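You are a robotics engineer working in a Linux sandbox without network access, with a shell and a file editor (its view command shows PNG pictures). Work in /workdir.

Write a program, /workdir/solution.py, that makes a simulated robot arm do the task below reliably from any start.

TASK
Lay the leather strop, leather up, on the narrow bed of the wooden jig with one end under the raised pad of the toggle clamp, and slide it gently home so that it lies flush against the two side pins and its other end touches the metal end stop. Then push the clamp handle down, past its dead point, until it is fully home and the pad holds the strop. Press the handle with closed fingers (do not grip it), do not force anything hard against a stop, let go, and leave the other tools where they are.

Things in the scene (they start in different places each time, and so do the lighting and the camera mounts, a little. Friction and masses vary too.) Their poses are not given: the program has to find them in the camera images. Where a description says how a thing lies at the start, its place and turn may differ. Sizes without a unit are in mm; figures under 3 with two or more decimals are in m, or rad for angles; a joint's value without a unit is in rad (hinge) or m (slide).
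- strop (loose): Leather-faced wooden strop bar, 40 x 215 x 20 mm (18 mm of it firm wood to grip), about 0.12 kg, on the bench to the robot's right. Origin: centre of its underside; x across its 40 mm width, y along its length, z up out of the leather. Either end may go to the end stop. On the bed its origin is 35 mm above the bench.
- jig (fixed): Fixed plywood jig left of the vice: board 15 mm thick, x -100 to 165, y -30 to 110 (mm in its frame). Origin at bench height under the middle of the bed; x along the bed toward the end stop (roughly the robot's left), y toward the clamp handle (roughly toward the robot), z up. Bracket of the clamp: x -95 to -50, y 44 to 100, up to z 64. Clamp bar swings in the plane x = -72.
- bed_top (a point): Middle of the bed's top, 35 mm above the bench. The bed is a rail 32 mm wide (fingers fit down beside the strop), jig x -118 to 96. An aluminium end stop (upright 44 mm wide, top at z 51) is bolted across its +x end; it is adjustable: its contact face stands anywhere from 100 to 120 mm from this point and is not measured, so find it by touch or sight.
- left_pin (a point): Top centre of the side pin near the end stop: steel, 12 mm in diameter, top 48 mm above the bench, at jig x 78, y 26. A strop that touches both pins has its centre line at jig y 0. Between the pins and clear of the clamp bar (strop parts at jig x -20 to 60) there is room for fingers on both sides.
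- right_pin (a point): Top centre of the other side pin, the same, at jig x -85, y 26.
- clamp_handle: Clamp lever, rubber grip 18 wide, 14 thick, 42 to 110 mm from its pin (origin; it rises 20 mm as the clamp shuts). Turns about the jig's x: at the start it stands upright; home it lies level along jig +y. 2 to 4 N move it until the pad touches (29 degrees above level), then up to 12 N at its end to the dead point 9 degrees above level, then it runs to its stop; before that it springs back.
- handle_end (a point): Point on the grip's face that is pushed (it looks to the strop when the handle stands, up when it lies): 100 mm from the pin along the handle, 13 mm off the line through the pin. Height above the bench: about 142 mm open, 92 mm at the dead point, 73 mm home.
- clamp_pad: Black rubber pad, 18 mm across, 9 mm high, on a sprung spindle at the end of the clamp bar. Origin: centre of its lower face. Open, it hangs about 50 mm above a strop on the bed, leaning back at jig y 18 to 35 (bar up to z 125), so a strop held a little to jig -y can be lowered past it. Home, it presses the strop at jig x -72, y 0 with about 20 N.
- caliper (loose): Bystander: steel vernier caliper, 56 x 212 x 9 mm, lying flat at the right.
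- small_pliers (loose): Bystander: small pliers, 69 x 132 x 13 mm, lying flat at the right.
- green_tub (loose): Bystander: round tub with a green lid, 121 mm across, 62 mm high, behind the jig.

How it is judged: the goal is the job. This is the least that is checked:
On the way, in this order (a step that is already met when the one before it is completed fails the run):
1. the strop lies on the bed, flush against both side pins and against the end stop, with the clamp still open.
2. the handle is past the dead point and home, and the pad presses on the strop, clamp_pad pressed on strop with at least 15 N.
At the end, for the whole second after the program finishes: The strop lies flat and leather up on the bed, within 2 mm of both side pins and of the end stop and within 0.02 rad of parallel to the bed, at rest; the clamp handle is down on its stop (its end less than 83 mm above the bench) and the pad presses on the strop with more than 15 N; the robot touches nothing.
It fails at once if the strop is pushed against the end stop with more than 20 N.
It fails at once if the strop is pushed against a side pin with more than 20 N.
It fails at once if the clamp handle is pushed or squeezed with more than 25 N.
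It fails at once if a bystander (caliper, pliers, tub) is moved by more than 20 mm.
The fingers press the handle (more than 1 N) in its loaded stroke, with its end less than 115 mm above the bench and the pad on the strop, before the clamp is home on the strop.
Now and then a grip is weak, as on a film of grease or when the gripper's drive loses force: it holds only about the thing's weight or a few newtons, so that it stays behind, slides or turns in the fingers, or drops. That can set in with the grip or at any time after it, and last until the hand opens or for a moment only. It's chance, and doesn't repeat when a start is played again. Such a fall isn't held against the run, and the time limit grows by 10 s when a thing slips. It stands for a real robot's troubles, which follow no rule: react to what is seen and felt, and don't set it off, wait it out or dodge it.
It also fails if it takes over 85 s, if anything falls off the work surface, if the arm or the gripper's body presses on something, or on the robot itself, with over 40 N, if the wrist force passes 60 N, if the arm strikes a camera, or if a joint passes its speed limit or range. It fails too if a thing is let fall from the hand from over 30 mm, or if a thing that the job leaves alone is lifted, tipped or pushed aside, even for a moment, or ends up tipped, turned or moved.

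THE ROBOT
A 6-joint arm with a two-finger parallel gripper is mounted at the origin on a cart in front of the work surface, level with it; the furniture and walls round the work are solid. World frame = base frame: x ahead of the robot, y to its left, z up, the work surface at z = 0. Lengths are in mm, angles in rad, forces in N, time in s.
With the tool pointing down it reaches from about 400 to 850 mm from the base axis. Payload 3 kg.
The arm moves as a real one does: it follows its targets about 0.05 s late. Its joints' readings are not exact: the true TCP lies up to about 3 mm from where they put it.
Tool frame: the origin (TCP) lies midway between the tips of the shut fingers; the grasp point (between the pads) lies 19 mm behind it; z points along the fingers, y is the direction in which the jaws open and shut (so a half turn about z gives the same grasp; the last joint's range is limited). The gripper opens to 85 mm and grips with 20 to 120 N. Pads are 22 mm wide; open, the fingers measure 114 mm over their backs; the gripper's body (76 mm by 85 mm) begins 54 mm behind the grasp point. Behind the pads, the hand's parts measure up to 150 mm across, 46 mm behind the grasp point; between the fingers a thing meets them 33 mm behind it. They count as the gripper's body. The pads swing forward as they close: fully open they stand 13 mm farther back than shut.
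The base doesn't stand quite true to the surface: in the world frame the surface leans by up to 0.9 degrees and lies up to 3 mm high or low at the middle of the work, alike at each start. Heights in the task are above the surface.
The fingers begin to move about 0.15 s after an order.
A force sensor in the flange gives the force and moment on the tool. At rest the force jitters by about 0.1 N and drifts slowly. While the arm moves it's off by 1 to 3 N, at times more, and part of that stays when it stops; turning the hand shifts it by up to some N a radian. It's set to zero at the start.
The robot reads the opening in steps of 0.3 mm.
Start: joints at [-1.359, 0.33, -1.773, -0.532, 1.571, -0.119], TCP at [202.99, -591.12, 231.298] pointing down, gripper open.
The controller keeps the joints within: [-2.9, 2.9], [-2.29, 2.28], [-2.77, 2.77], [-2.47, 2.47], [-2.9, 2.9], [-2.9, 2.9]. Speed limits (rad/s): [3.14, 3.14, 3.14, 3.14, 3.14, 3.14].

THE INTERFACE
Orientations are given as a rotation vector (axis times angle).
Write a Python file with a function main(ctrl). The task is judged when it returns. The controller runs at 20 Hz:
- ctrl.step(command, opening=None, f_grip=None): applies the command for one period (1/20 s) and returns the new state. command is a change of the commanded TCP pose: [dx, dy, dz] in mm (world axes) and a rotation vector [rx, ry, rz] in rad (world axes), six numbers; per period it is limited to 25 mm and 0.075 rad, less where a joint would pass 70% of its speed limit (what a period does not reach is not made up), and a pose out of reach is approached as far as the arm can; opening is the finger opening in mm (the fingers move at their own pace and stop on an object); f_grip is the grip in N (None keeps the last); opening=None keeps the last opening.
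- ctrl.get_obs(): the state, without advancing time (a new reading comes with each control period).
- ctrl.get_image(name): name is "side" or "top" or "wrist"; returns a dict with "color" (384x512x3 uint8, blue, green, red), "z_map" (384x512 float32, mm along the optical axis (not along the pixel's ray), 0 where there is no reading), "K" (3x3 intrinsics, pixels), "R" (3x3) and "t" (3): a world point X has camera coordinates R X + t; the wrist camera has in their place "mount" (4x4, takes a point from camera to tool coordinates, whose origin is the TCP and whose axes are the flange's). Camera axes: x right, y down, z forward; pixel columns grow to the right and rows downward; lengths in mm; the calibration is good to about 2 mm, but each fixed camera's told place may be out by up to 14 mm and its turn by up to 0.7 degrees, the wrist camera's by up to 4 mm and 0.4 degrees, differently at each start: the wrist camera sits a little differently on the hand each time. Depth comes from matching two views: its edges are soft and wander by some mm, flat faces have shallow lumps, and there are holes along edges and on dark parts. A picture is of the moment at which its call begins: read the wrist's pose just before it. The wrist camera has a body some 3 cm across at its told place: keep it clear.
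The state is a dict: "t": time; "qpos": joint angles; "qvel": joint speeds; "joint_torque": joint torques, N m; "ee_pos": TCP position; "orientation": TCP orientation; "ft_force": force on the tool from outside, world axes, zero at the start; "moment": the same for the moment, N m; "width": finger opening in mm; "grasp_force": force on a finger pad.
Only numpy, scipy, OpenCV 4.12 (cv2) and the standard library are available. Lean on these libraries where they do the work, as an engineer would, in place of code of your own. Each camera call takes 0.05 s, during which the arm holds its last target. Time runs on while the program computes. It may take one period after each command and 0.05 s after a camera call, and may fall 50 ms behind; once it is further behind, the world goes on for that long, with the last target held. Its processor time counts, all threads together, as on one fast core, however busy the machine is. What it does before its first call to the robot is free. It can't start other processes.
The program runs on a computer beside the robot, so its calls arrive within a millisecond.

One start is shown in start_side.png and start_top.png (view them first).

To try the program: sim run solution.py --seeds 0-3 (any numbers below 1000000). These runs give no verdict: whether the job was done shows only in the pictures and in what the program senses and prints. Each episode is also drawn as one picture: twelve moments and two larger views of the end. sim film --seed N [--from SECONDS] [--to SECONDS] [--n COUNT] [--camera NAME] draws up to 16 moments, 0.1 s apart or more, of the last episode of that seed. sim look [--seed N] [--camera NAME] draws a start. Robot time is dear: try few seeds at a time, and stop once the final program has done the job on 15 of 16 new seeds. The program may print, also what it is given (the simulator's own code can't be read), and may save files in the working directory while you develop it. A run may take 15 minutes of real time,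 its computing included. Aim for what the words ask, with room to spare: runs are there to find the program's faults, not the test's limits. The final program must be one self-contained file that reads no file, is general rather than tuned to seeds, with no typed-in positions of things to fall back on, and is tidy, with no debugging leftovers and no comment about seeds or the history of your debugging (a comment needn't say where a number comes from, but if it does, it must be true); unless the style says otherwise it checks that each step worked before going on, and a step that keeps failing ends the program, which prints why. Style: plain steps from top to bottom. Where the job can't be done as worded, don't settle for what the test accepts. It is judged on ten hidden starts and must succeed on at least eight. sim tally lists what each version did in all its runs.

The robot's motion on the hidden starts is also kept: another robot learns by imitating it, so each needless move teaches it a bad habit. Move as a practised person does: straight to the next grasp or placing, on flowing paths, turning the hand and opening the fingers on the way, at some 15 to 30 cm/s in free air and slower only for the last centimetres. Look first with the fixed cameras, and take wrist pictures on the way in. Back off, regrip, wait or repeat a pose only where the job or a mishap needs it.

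View /workdir/start_side.png

View /workdir/start_top.png

```bash
cd /workdir; ls -la; sim --help; nproc; python3 -c "import matplotlib; print('mpl')"
```

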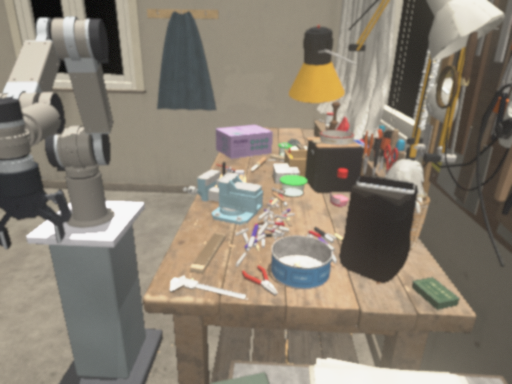

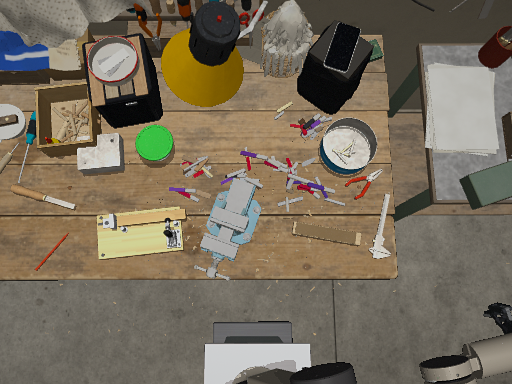

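```text
total 572
drwxr-xr-x  3 agent agent   4096 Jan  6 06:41 .
drwxr-xr-x 23 root  root    4096 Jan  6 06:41 ..
drwxr-xr-x  2 agent agent   4096 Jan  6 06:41 pics
-rw-r--r--  1 agent agent 258221 Jan  1  1970 start_side.png
-rw-r--r--  1 agent agent 307867 Jan  1  1970 start_top.png
usage: sim [-h] {run,look,film,tally} ...

positional arguments:
  {run,look,film,tally}

options:
  -h, --help            show this help message and exit
4
Traceback (most recent call last):
  File "<string>", line 1, in <module>
    import matplotlib; print('mpl')
    ^^^^^^^^^^^^^^^^^
ModuleNotFoundError: No module named 'matplotlib'
```

```bash
cd /workdir; for c in run look film tally; do sim $c --help; done; ls pics
cat > grab.py <<'E'
import numpy as np, pickle,os
def main(ctrl):
    o=ctrl.get_obs(); print(o)
    d={'obs':o}
    for n in ('top','side','wrist'):
        d[n]=ctrl.get_image(n)
        print(n,{k:v for k,v in d[n].items() if k not in('color','z_map')})
    i=0
    while os.path.exists(f'/workdir/data/s{i}.pkl'): i+=1
    pickle.dump(d,open(f'/workdir/data/s{i}.pkl','wb'))
E
mkdir -p data; sim run grab.py --seeds 0; ls data pics
```

```text
usage: sim run [-h] [--seeds SEEDS] [--film] program

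positional arguments:
  program

options:
  -h, --help     show this help message and exit
  --seeds SEEDS
  --film
usage: sim look [-h] [--seed SEED] [--camera CAMERA]

options:
  -h, --help       show this help message and exit
  --seed SEED
  --camera CAMERA
usage: sim film [-h] [--seed SEED] [--from START] [--to STOP] [--n N]
                [--camera CAMERA]

options:
  -h, --help       show this help message and exit
  --seed SEED
  --from START
  --to STOP
  --n N
  --camera CAMERA
usage: sim tally [-h] [program]

positional arguments:
  program

options:
  -h, --help  show this help message and exit
seed 0: ran (1.53 s, 0.08 s of it while the program computed)
  peaks (forces smoothed over 0.04 s; joint_speed as a share of its limit): {'wrist_N': 0.02, 'joint_speed': 0.0}
  printed:
    {'t': 0.0, 'qpos': array([-1.35920766,  0.3303846 , -1.77327663, -0.5316715 ,  1.57079761,
           -0.11900491]), 'qvel': array([ 1.52481140e-03, -8.79773558e-04, -3.10506444e-03, -8.36195059e-04,
           -2.14988787e-03, -1.72248445e-05]), 'joint_torque': array([ 4.77072239e-01, -3.76820737e+01,  2.29152657e+01, -5.63649924e+00,
            1.00435249e-02,  2.97052348e-03]), 'ee_pos': array([ 202.81565292, -590.925485  ,  230.73115926]), 'orientation': array([-2.55603426e+00,  1.82516709e+00,  1.38374920e-03]), 'ft_force': array([0., 0., 0.]), 'moment': array([-3.86736481e-05, -5.44150584e-04,  3.29162347e-04]), 'grasp_force': 0.0, 'width': 85.488}
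    top {'K': array([[445.97895073,   0.        , 243.54231212],
           [  0.        , 445.97895073, 196.42261575],
           [  0.        ,   0.        ,   1.        ]]), 'R': array([[-0.01025317, -0.99991323,  0.00827128],
           [-0.98180125,  0.00849808, -0.18972106],
           [ 0.1896343 , -0.01006599, -0.98180319]]), 't': array([  50.47563984,  609.21808808, 1308.16741898])}
    side {'K': array([[365.58772326,   0.        , 251.24150193],
           [  0.        , 365.58772326, 192.97654711],
           [  0.        ,   0.        ,   1.        ]]), 'R': array([[ 0.99764434,  0.05809709, -0.03647601],
           [-0.01227096, -0.37201508, -0.92814557],
           [-0.06749218,  0.92640677, -0.37042583]]), 't': array([-570.67082807,  117.11259434, 1366.33816773])}
    wrist {'K': array([[272.49779453,   0.        , 253.57924264],
           [  0.        , 272.49779453, 192.39863054],
           [  0.        ,   0.        ,   1.        ]]), 'mount': array([[-4.34296195e-04, -9.53100737e-01, -3.02652930e-01,
             7.76209136e+01],
           [ 9.99999690e-01, -6.12867304e-04,  4.95049626e-04,
             7.88299967e+00],
           [-6.57318249e-04, -3.02652621e-01,  9.53100708e-01,
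            -1.42259357e+02],
           [ 0.00000000e+00,  0.00000000e+00,  0.00000000e+00,
             1.00000000e+00]])}
1 run
data:
s0.pkl

pics:
```

```bash
cd /workdir; sim run grab.py --seeds 1-7 | grep -v '^  ' ; cat > v.py <<'E'
import pickle,cv2,numpy as np
def cloud(im):
    K=im['K'];z=im['z_map'];v,u=np.mgrid[:384,:512]
    P=np.dstack([(u-K[0,2])/K[0,0]*z,(v-K[1,2])/K[1,1]*z,z])
    return (P-im['t'])@im['R']
rows=[]
for i in range(8):
    d=pickle.load(open(f'data/s{i}.pkl','rb'))
    im=d['top'];W=cloud(im)
    h=cv2.applyColorMap(np.clip((W[...,2]+20)*2.5,0,255).astype(np.uint8),cv2.COLORMAP_TURBO);h[im['z_map']==0]=0
    rows.append(cv2.resize(np.hstack([im['color'][160:300,60:420],h[160:300,60:420]]),None,fx=2.5,fy=2.5,interpolation=cv2.INTER_CUBIC))
cv2.imwrite('a.png',np.vstack(rows[:4]));cv2.imwrite('b.png',np.vstack(rows[4:]))
E
python3 v.py
```

View /workdir/a.png

View /workdir/b.png

```text
seed 1: ran (1.45 s)
seed 2: ran (1.45 s)
seed 3: ran (1.45 s)
seed 4: ran (1.45 s)
seed 5: ran (1.45 s)
seed 6: ran (1.45 s)
seed 7: ran (1.45 s)
7 run
```

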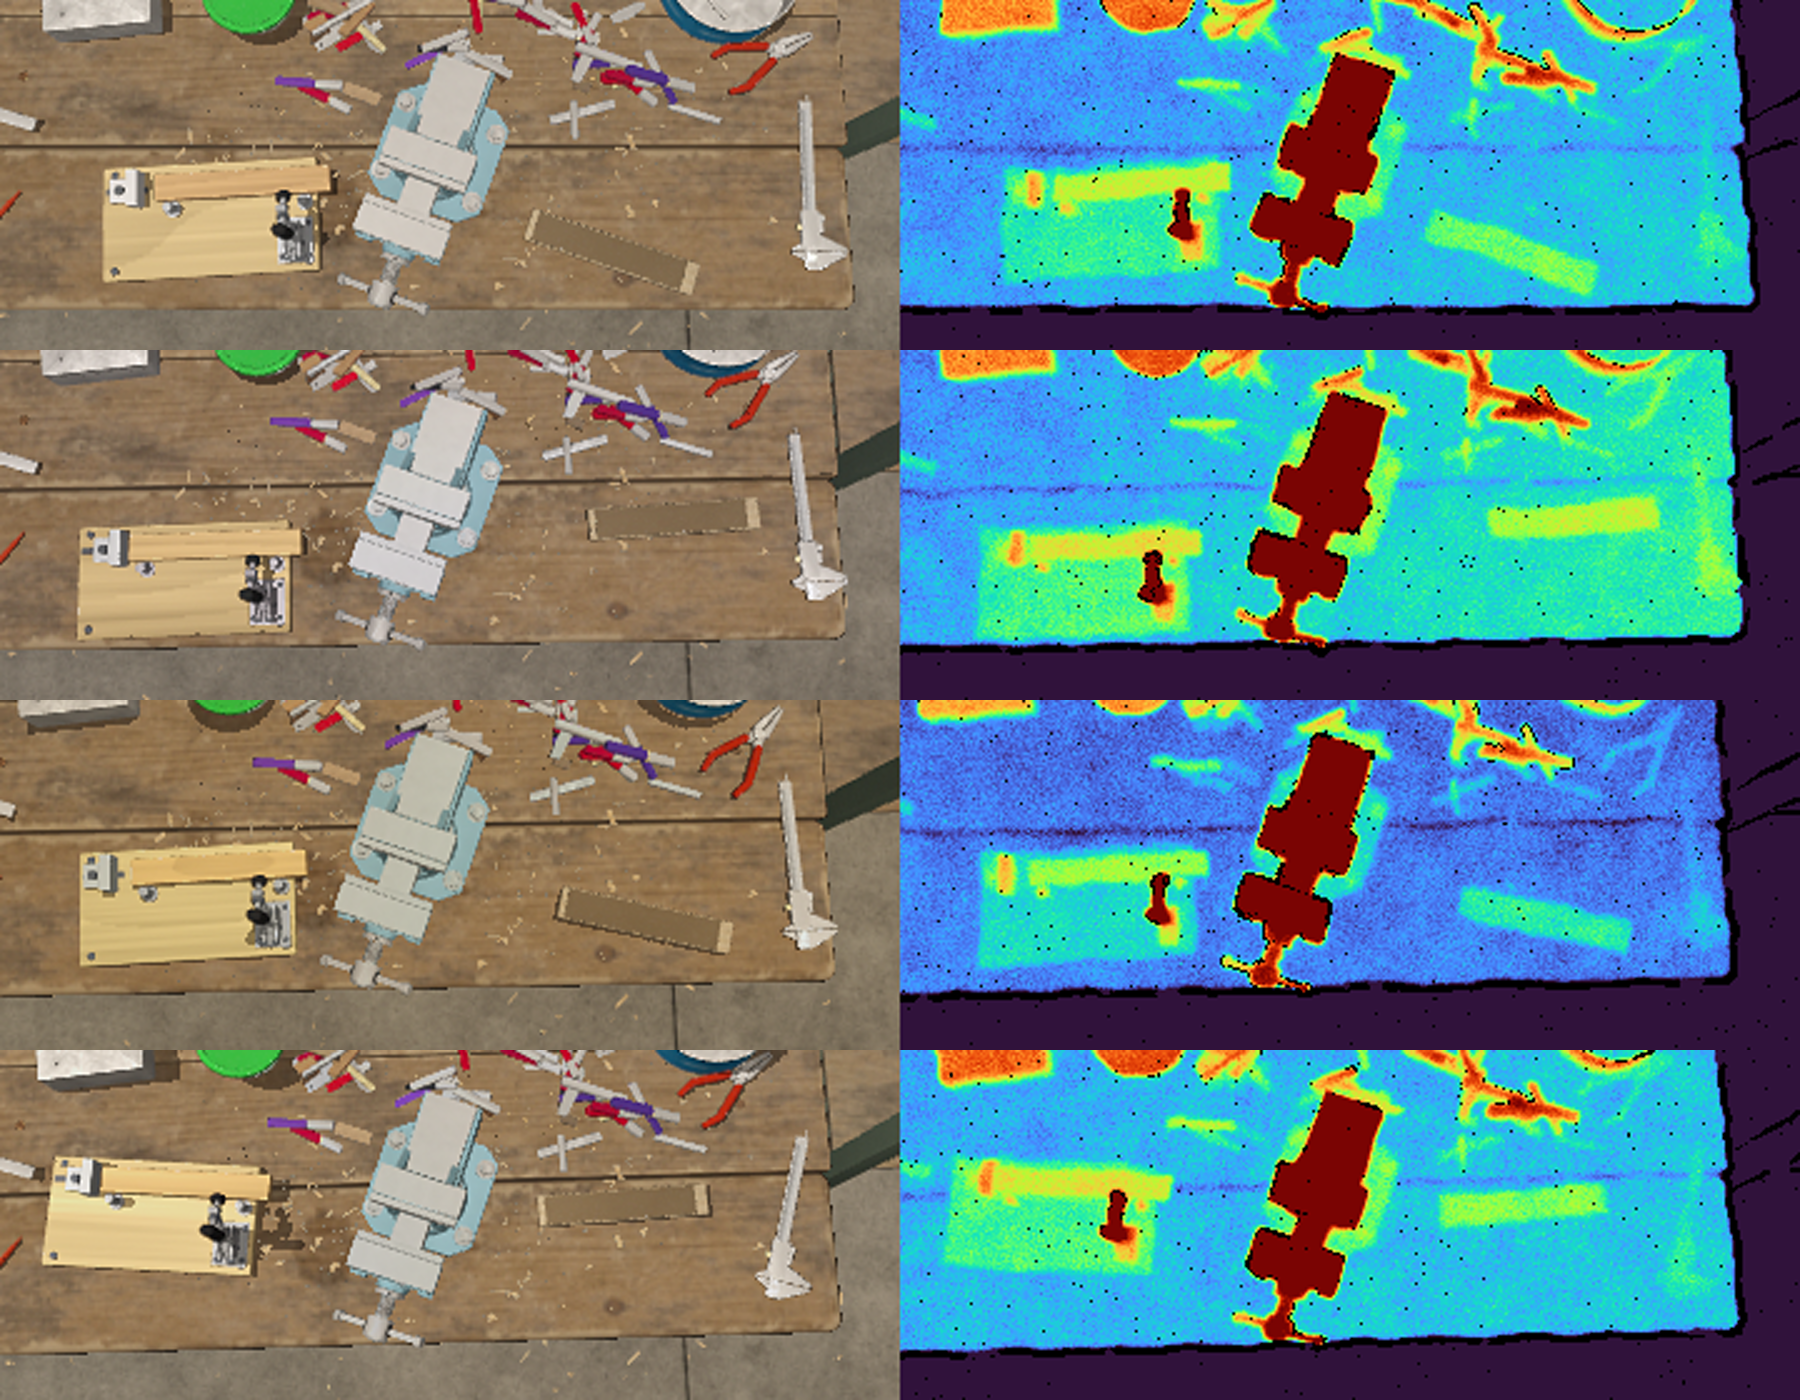

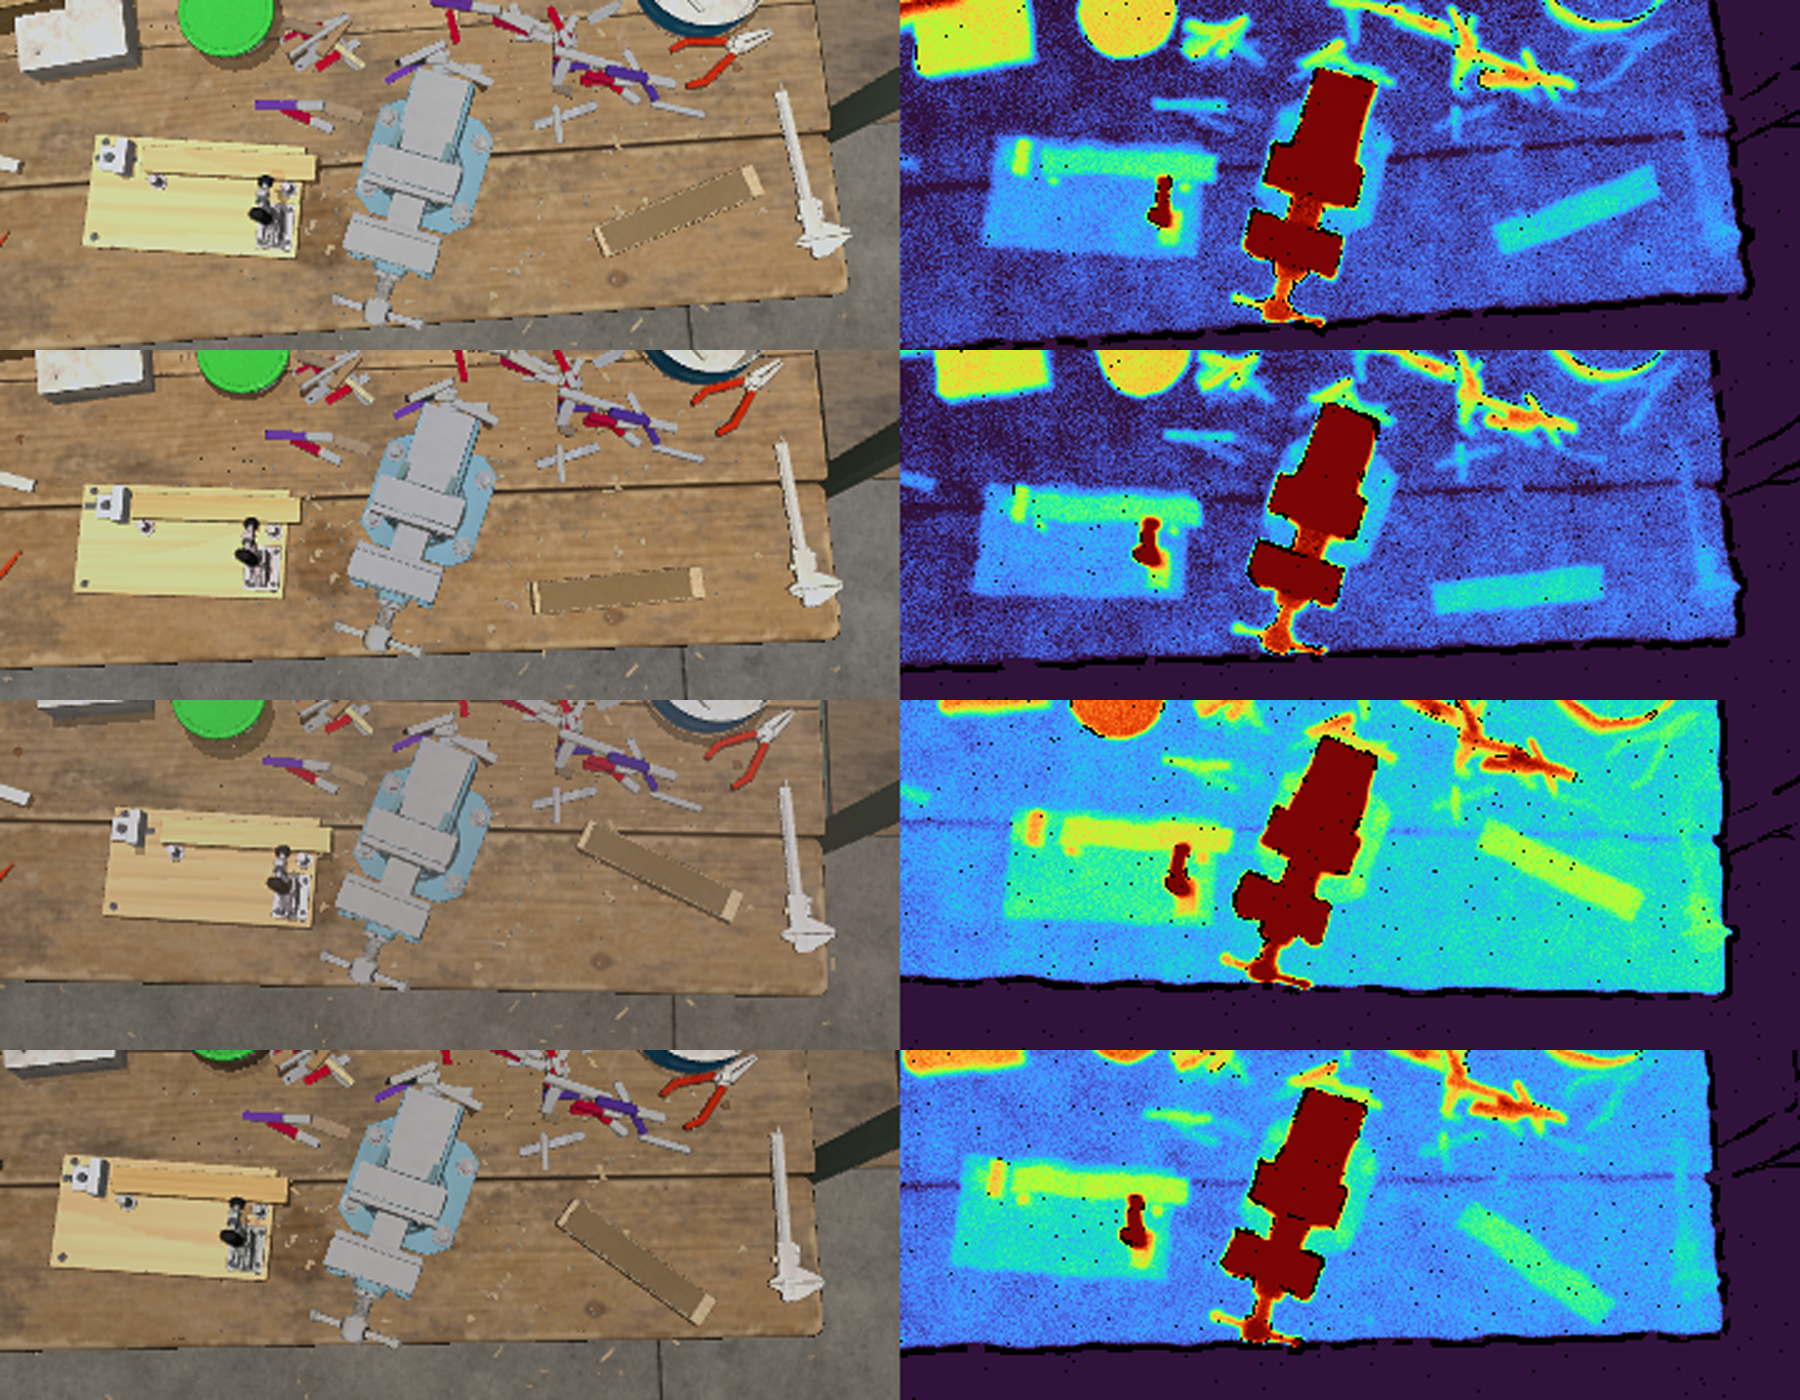

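```bash
cd /workdir; cat > v2.py <<'E'
import pickle,cv2,numpy as np
from v import cloud
for i in range(8):
    d=pickle.load(open(f'data/s{i}.pkl','rb'))
    im=d['top'];W=cloud(im);P=W[im['z_map']>0]
    Q=P[(abs(P[:,2])<35)&(np.hypot(P[:,0],P[:,1])>380)&(np.hypot(P[:,0],P[:,1])<900)]
    m=np.ones(len(Q),bool)
    for tol in (15,8,5,4,3,3):
        c=np.linalg.lstsq(np.c_[Q[m,:2],np.ones(m.sum())],Q[m,2],rcond=None)[0]
        r=Q[:,2]-np.c_[Q[:,:2],np.ones(len(Q))]@c;m=abs(r)<tol
    print(i,c,c@[550,0,1],r[m].std(),-im['R'].T@im['t'], -d['side']['R'].T@d['side']['t'],d['wrist']['mount'][:3,3])
    if i==0:
        h=P[:,2]-np.c_[P[:,:2],np.ones(len(P))]@c
        H=np.full((150,280),-30.)
        r=((1000-P[:,0])/5).astype(int);cc=((700-P[:,1])/5).astype(int);ok=(r>=0)&(r<150)&(cc>=0)&(cc<280)
        np.maximum.at(H,(r[ok],cc[ok]),h[ok])
        img=cv2.resize(cv2.applyColorMap(np.clip(H+10,0,255).astype(np.uint8),cv2.COLORMAP_TURBO),None,fx=5,fy=5,interpolation=0)
        for x in range(300,1000,100): cv2.line(img,(0,1000-x),(1400,1000-x),(255,255,255));cv2.putText(img,str(x),(0,1000-x),0,.5,(255,255,255))
        for y in range(-600,700,100): cv2.line(img,(700-y,0),(700-y,750),(255,255,255));cv2.putText(img,str(y),(700-y,740),0,.5,(255,255,255))
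        cv2.imwrite('a.png',img)
        print(H[80:120,130:160].max())
        cv2.imwrite('b.png',np.hstack([cv2.resize(d[k]['color'],None,fx=1.7,fy=1.7) for k in('wrist','side')]))
E
python3 v2.py
```

View /workdir/a.png

View /workdir/b.png

```text
0 [-1.24151910e-02 -8.12020694e-03  1.07590765e+01] 3.9307214667979267 1.637849377864292 [ 350.57520259   58.4620831  1399.52694769] [  662.98075303 -1189.06296605   594.00869205] [  77.62091359    7.88299967 -142.2593568 ]
151.43129114449619
1 [-1.23477029e-02 -1.64536744e-02  1.65230106e+01] 9.731774029049008 1.6431706316998662 [ 348.25822274   39.6713937  1419.89829806] [  662.59766674 -1183.76533271   612.73209463] [  77.62161235    7.88176666 -142.25866368]
2 [-1.18905730e-02  6.57947305e-04  1.59473393e+00] -4.945081203034252 1.6484340388307503 [ 340.35302581   50.70730639 1388.85002679] [  681.01931584 -1184.71494129   617.96580587] [  77.62098098    7.88168414 -142.25816401]
3 [-3.81574284e-03 -4.02285316e-03  8.50251427e+00] 6.403855705888542 1.655443034838497 [ 334.00505034   39.65293215 1426.80780738] [  688.27737445 -1184.86681513   614.39843369] [  77.62181353    7.8789567  -142.25618065]
4 [-0.01477901 -0.00676818 -4.43273218] -12.561186044230999 1.6423187485360273 [ 344.11677315   47.69857388 1381.93776292] [  669.6749899  -1186.19234812   618.87266687] [  77.62050541    7.88204839 -142.25818858]
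5 [-0.01089257 -0.0084295  -5.92563264] -11.916546384290896 1.6465881380767964 [ 321.36378364   46.68738976 1414.527308  ] [  687.48020476 -1195.76871033   608.3081445 ] [  77.62190244    7.87976167 -142.25698558]
6 [-5.68266880e-03 -1.51875615e-02  1.04324412e+01] 7.306973309986583 1.6577473303463863 [ 325.67090882   30.01282533 1421.23707457] [  662.84136533 -1186.37745354   624.51170433] [  77.62120524    7.88182754 -142.25844831]
7 [ 0.00129563 -0.00739199 -1.24984818] -0.5372490804172162 1.6425681800600167 [ 339.64989949   55.39539439 1387.61260413] [  662.81442691 -1203.62870202   593.26249813] [  77.62106567    7.88124096 -142.25780558]
```

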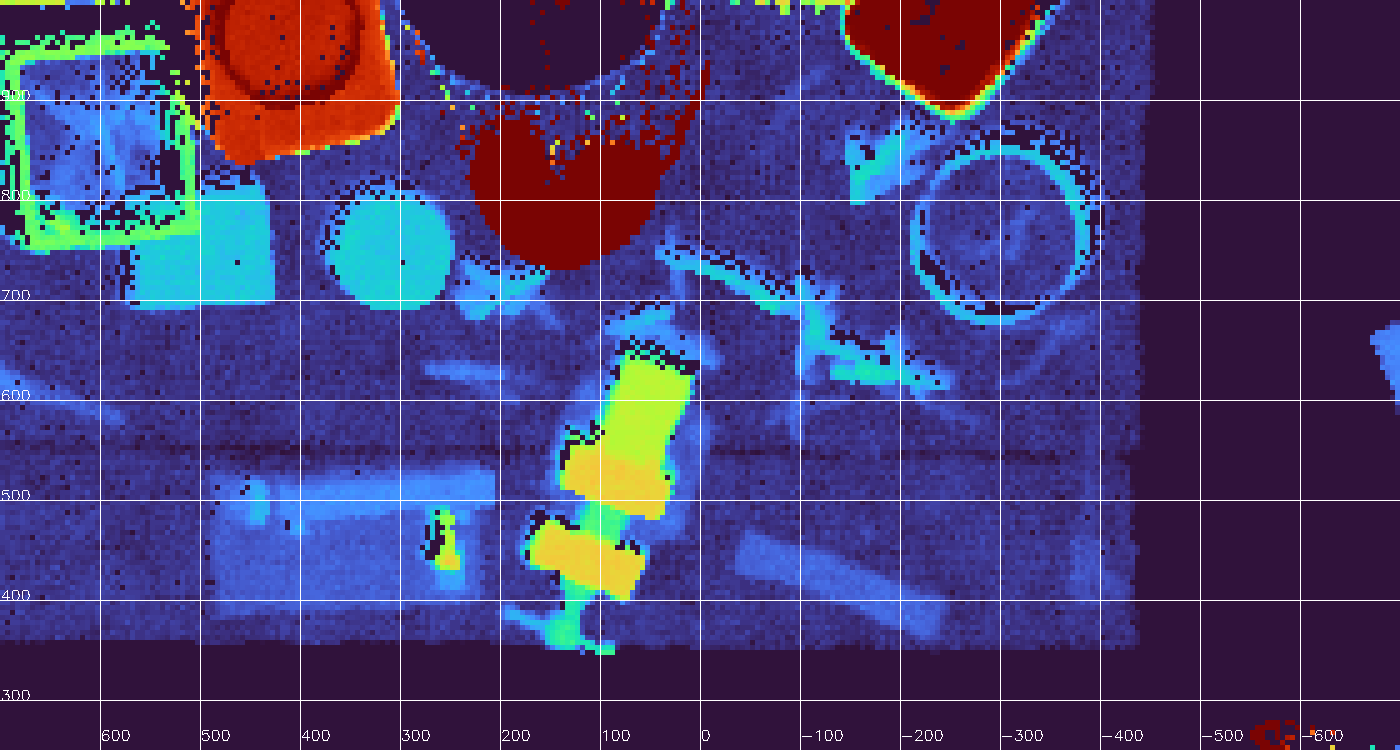

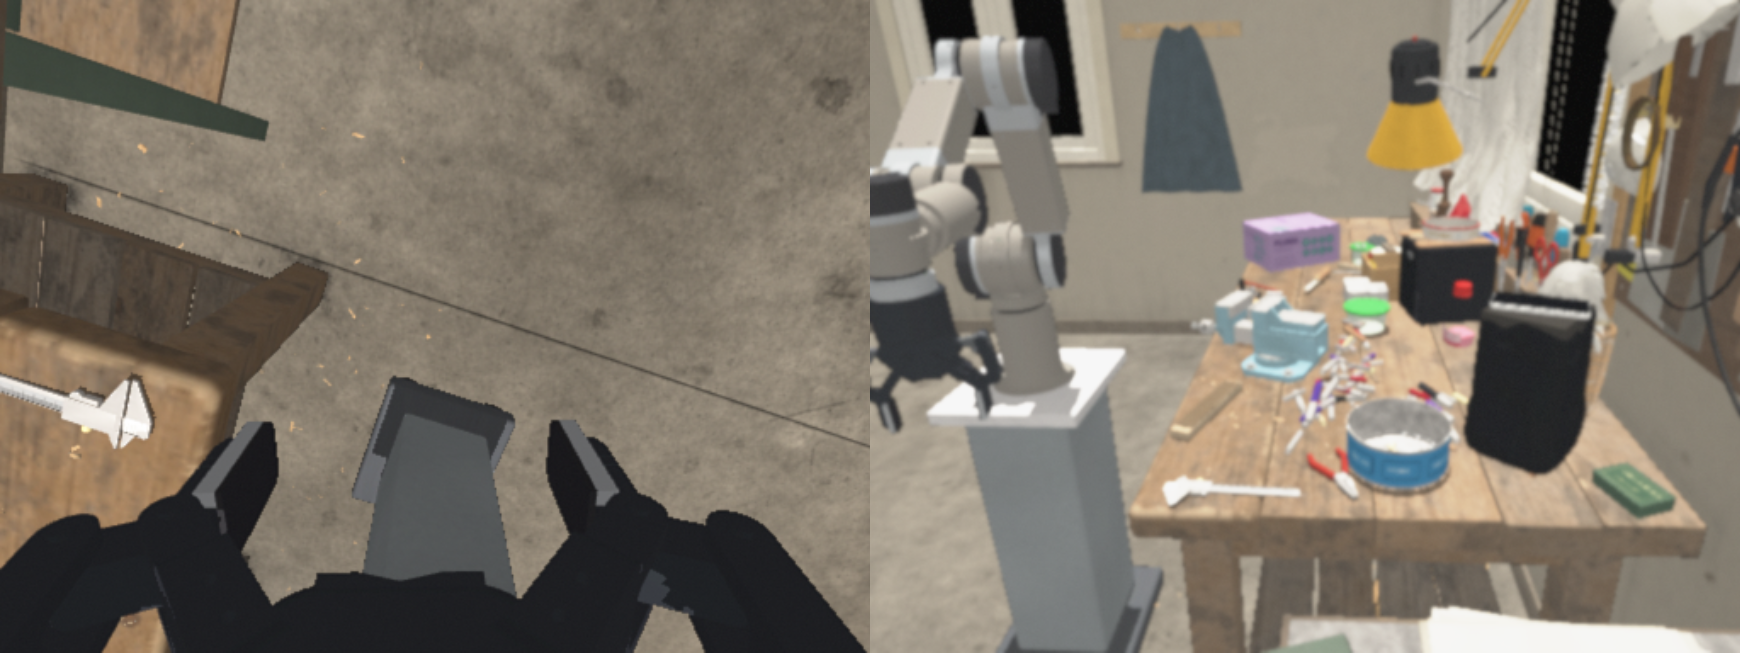

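```bash
cd /workdir; cat > base.py <<'E'
import cv2, numpy as np
from scipy.spatial.transform import Rotation as Rot
cv2.setNumThreads(1)
CELL=4.0; X0,Y0,NX,NY=250.,-600.,150,320
def cloud(im,R,t,stride=1):
    K=im['K'];z=im['z_map'][::stride,::stride];v,u=np.nonzero(z);z=z[v,u]
    P=np.c_[(u*stride-K[0,2])/K[0,0]*z,(v*stride-K[1,2])/K[1,1]*z,z]
    return (P-t)@R
def plane(P):
    Q=P[abs(P[:,2])<35][::7]
    A=np.c_[Q[:,:2],np.ones(len(Q))];c=np.array([0,0,np.median(Q[:,2])])
    for tol in (12,8,5,4,3,3):
        m=abs(Q[:,2]-A@c)<tol
        c=np.linalg.lstsq(A[m],Q[m,2],rcond=None)[0]
    return c
JIG=[(-100,165,-30,110,15),(-118,96,-16,16,35),(-95,-50,44,100,45),(-80,-64,20,80,60)]
STROP=[(-107.5,107.5,-20,20,20)]
def templ(boxes,yaw,n):
    g=(np.arange(2*n+1)-n)*CELL;X,Y=np.meshgrid(g,g,indexing='ij')
    x=X*np.cos(yaw)+Y*np.sin(yaw);y=-X*np.sin(yaw)+Y*np.cos(yaw)
    T=np.zeros(X.shape,np.float32);M=T.copy()
    for a,b,c,d,h in boxes:
        T[(x>a)&(x<b)&(y>c)&(y<d)]=h;M[(x>a-14)&(x<b+14)&(y>c-14)&(y<d+14)]=1
    return T,M
def match(H,boxes,yaws,n):
    best=None
    Hp=cv2.copyMakeBorder(H,n,n,n,n,cv2.BORDER_CONSTANT,value=0)
    for a in yaws:
        T,M=templ(boxes,a,n);S=cv2.matchTemplate(Hp,T,cv2.TM_SQDIFF,mask=M)/M.sum()
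        s,_,(j,i),_=cv2.minMaxLoc(S)
        if best is None or s<best[0]:best=(s,X0+i*CELL,Y0+j*CELL,a)
    return best
def coarse(im):
    P=cloud(im,im['R'],im['t']);P=P[(P[:,0]>X0)&(P[:,0]<850)&(abs(P[:,1])<680)]
    c=plane(P);h=P[:,2]-P[:,:2]@c[:2]-c[2]
    i=np.round((P[:,0]-X0)/CELL).astype(int);j=np.round((P[:,1]-Y0)/CELL).astype(int)
    ok=(i>=0)&(i<NX)&(j>=0)&(j<NY)
    S=np.zeros((NX,NY),np.float32);N=S.copy()
    np.add.at(S,(i[ok],j[ok]),np.clip(h[ok],0,60));np.add.at(N,(i[ok],j[ok]),1)
    H=cv2.GaussianBlur(S,(3,3),.5)/np.maximum(cv2.GaussianBlur(N,(3,3),.5),1e-6)
    return match(H,JIG,np.radians(np.arange(70,111,2)),55),match(H,STROP,np.radians(np.arange(0,180,3)),33)
if __name__=='__main__':
    import pickle,time
    for i in range(8):
        d=pickle.load(open(f'data/s{i}.pkl','rb'));t=time.time();print(np.round(coarse(d['top']),2).tolist(),time.time()-t)
E
python3 base.py
cat base.py | sed '/^if __name__/,$d' > ex1.py; cat >> ex1.py <<'E'
import pickle
def down(yaw): return Rot.from_euler('z',yaw)*Rot.from_euler('x',np.pi)
def main(ctrl):
    o=ctrl.get_obs();st={'p':o['ee_pos'].copy(),'R':Rot.from_rotvec(o['orientation'])};log=[];shots=[]
    def go(p,R,T,op=None):
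        p0,R0=st['p'],st['R'];rv=(R*R0.inv()).as_rotvec();n=int(T*20);s0=0
        for k in range(1,n+1):
            u=k/n;s=u*u*(3-2*u);log.append(ctrl.step(np.r_[(p-p0),rv]*(s-s0),op));s0=s
        st['p'],st['R']=np.array(p,float),R
        for k in range(5):log.append(ctrl.step(np.zeros(6)))
        o=ctrl.get_obs();shots.append((o,ctrl.get_image('wrist')))
        print(np.round(o['ee_pos']-p,2),np.round(o['qpos'],2),np.round(o['ft_force'],2),np.round(o['moment'],3),o['width'])
    top=ctrl.get_image('top');J,S=coarse(top);print(J,S)
    go(np.array([S[1],S[2],150]),down(S[3]-np.pi),2.5,70)
    go(np.array([S[1],S[2],80]),down(S[3]-np.pi),1)
    go(np.array([S[1],S[2],230]),down(S[3]-np.pi),1,40)
    Rj=Rot.from_euler('z',J[3]);oj=np.array([J[1],J[2],0]);D=down(J[3]-np.pi)
    go(oj+Rj.apply([0,0,230]),D,2.5,85)
    go(oj+Rj.apply([20,40,190]),D,1)
    go(oj+Rj.apply([100,30,110]),D,1.5)
    go(oj+Rj.apply([60,60,100]),Rj*Rot.from_euler('y',0.9)*down(0)*Rot.from_euler('z',0),4) if False else None
    go(oj+Rj.apply([130,60,130]),Rj*down(0),3.5)
    go(oj+Rj.apply([60,60,100]),Rj*Rot.from_euler('y',0.6)*down(0),2)
    go(oj+Rj.apply([60,60,100]),Rj*Rot.from_euler('y',0.6)*down(0),1,0)
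    pickle.dump(dict(J=J,S=S,shots=shots,log=log,top=top),open('/workdir/data/ex1.pkl','wb'))
E
sim run ex1.py --seeds 0
python3 - <<'E'
import pickle,cv2,numpy as np
d=pickle.load(open('/workdir/data/ex1.pkl','rb'))
ims=[s[1]['color'] for s in d['shots']]
zs=[cv2.applyColorMap(np.clip(s[1]['z_map']/2,0,255).astype(np.uint8),cv2.COLORMAP_TURBO) for s in d['shots']]
cv2.imwrite('/workdir/a.png',np.vstack([np.hstack(ims[i:i+3]) for i in(0,3,6)]))
cv2.imwrite('/workdir/b.png',np.vstack([np.hstack(zs[i:i+3]) for i in(0,3,6)]))
E
```

View /workdir/a.png

View /workdir/b.png

```text
[[61.74, 502.0, 328.0, 1.64], [21.69, 418.0, -140.0, 1.2]] 1.9267141819000244
[[59.82, 466.0, 348.0, 1.61], [22.92, 494.0, -240.0, 1.62]] 2.09135103225708
[[63.37, 482.0, 352.0, 1.64], [19.51, 410.0, -188.0, 1.36]] 1.7873096466064453
[[73.22, 562.0, 400.0, 1.5], [19.04, 518.0, -168.0, 1.62]] 1.9015157222747803
[[60.78, 546.0, 332.0, 1.43], [19.76, 442.0, -232.0, 1.83]] 1.7662506103515625
[[62.81, 534.0, 360.0, 1.5], [19.35, 410.0, -164.0, 1.62]] 1.6949262619018555
[[71.48, 526.0, 304.0, 1.54], [18.21, 494.0, -236.0, 1.15]] 2.159564733505249
[[64.55, 542.0, 344.0, 1.5], [22.93, 442.0, -208.0, 0.94]] 2.236506223678589
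seed 0: ran (21.37 s, 1.32 s of it while the program computed)
  peaks (forces smoothed over 0.04 s; joint_speed as a share of its limit): {'wrist_N': 1.07, 'joint_speed': 0.42}
  printed:
    (61.741729736328125, 502.0, 328.0, np.float64(1.6406094968746698)) (21.694564819335938, 418.0, -140.0, np.float64(1.2042771838760873))
    [ 0.28 -0.15  1.05] [-0.49  0.06 -2.47 -0.97  1.57  1.45] [ 2.27 -1.21  0.28] [-0.038 -0.083  0.005] 69.888
    [ 0.19 -0.24  0.47] [-0.49  0.37 -2.54 -1.34  1.57  1.45] [ 2.23 -1.95  0.58] [-0.066 -0.083 -0.005] 69.888
    [-0.55  0.15 -1.46] [-0.49 -0.16 -2.33 -0.59  1.57  1.45] [ 2.91 -0.87 -0.49] [-0.026 -0.084  0.002] 39.936
    [ 0.01 -0.05  0.8 ] [ 0.46  0.27 -1.86 -0.56  1.57  1.96] [ 0.9  -0.53  0.15] [-0.011 -0.031 -0.006] 84.86399999999999
    [ 0.09 -0.17  0.46] [ 0.51  0.28 -2.   -0.71  1.57  2.01] [ 0.96 -0.26  0.01] [ 0.    -0.039  0.009] 84.86399999999999
    [ 0.2  -0.15  0.42] [ 0.62  0.57 -1.89 -0.88  1.57  2.12] [0.25 0.11 0.36] [ 0.013 -0.012  0.003] 84.86399999999999
    [0.79 0.11 0.61] [ 0.69  0.52 -1.89 -0.84  1.57 -0.95] [-3.91 -9.76 -0.14] [-0.339  0.141  0.104] 84.86399999999999
    [ 0.16 -0.16  0.79] [ 0.76  0.6  -1.64 -0.26  1.12 -0.79] [-3.3  -9.    2.71] [0.061 0.148 0.011] 84.86399999999999
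    [ 0.11 -0.2   0.55] [ 0.76  0.6  -1.64 -0.26  1.12 -0.78] [-3.29 -9.05  3.03] [0.068 0.145 0.012] 0.0
seed 0 drawn, picture: /workdir/pics/film_9_0.png
1 run
```

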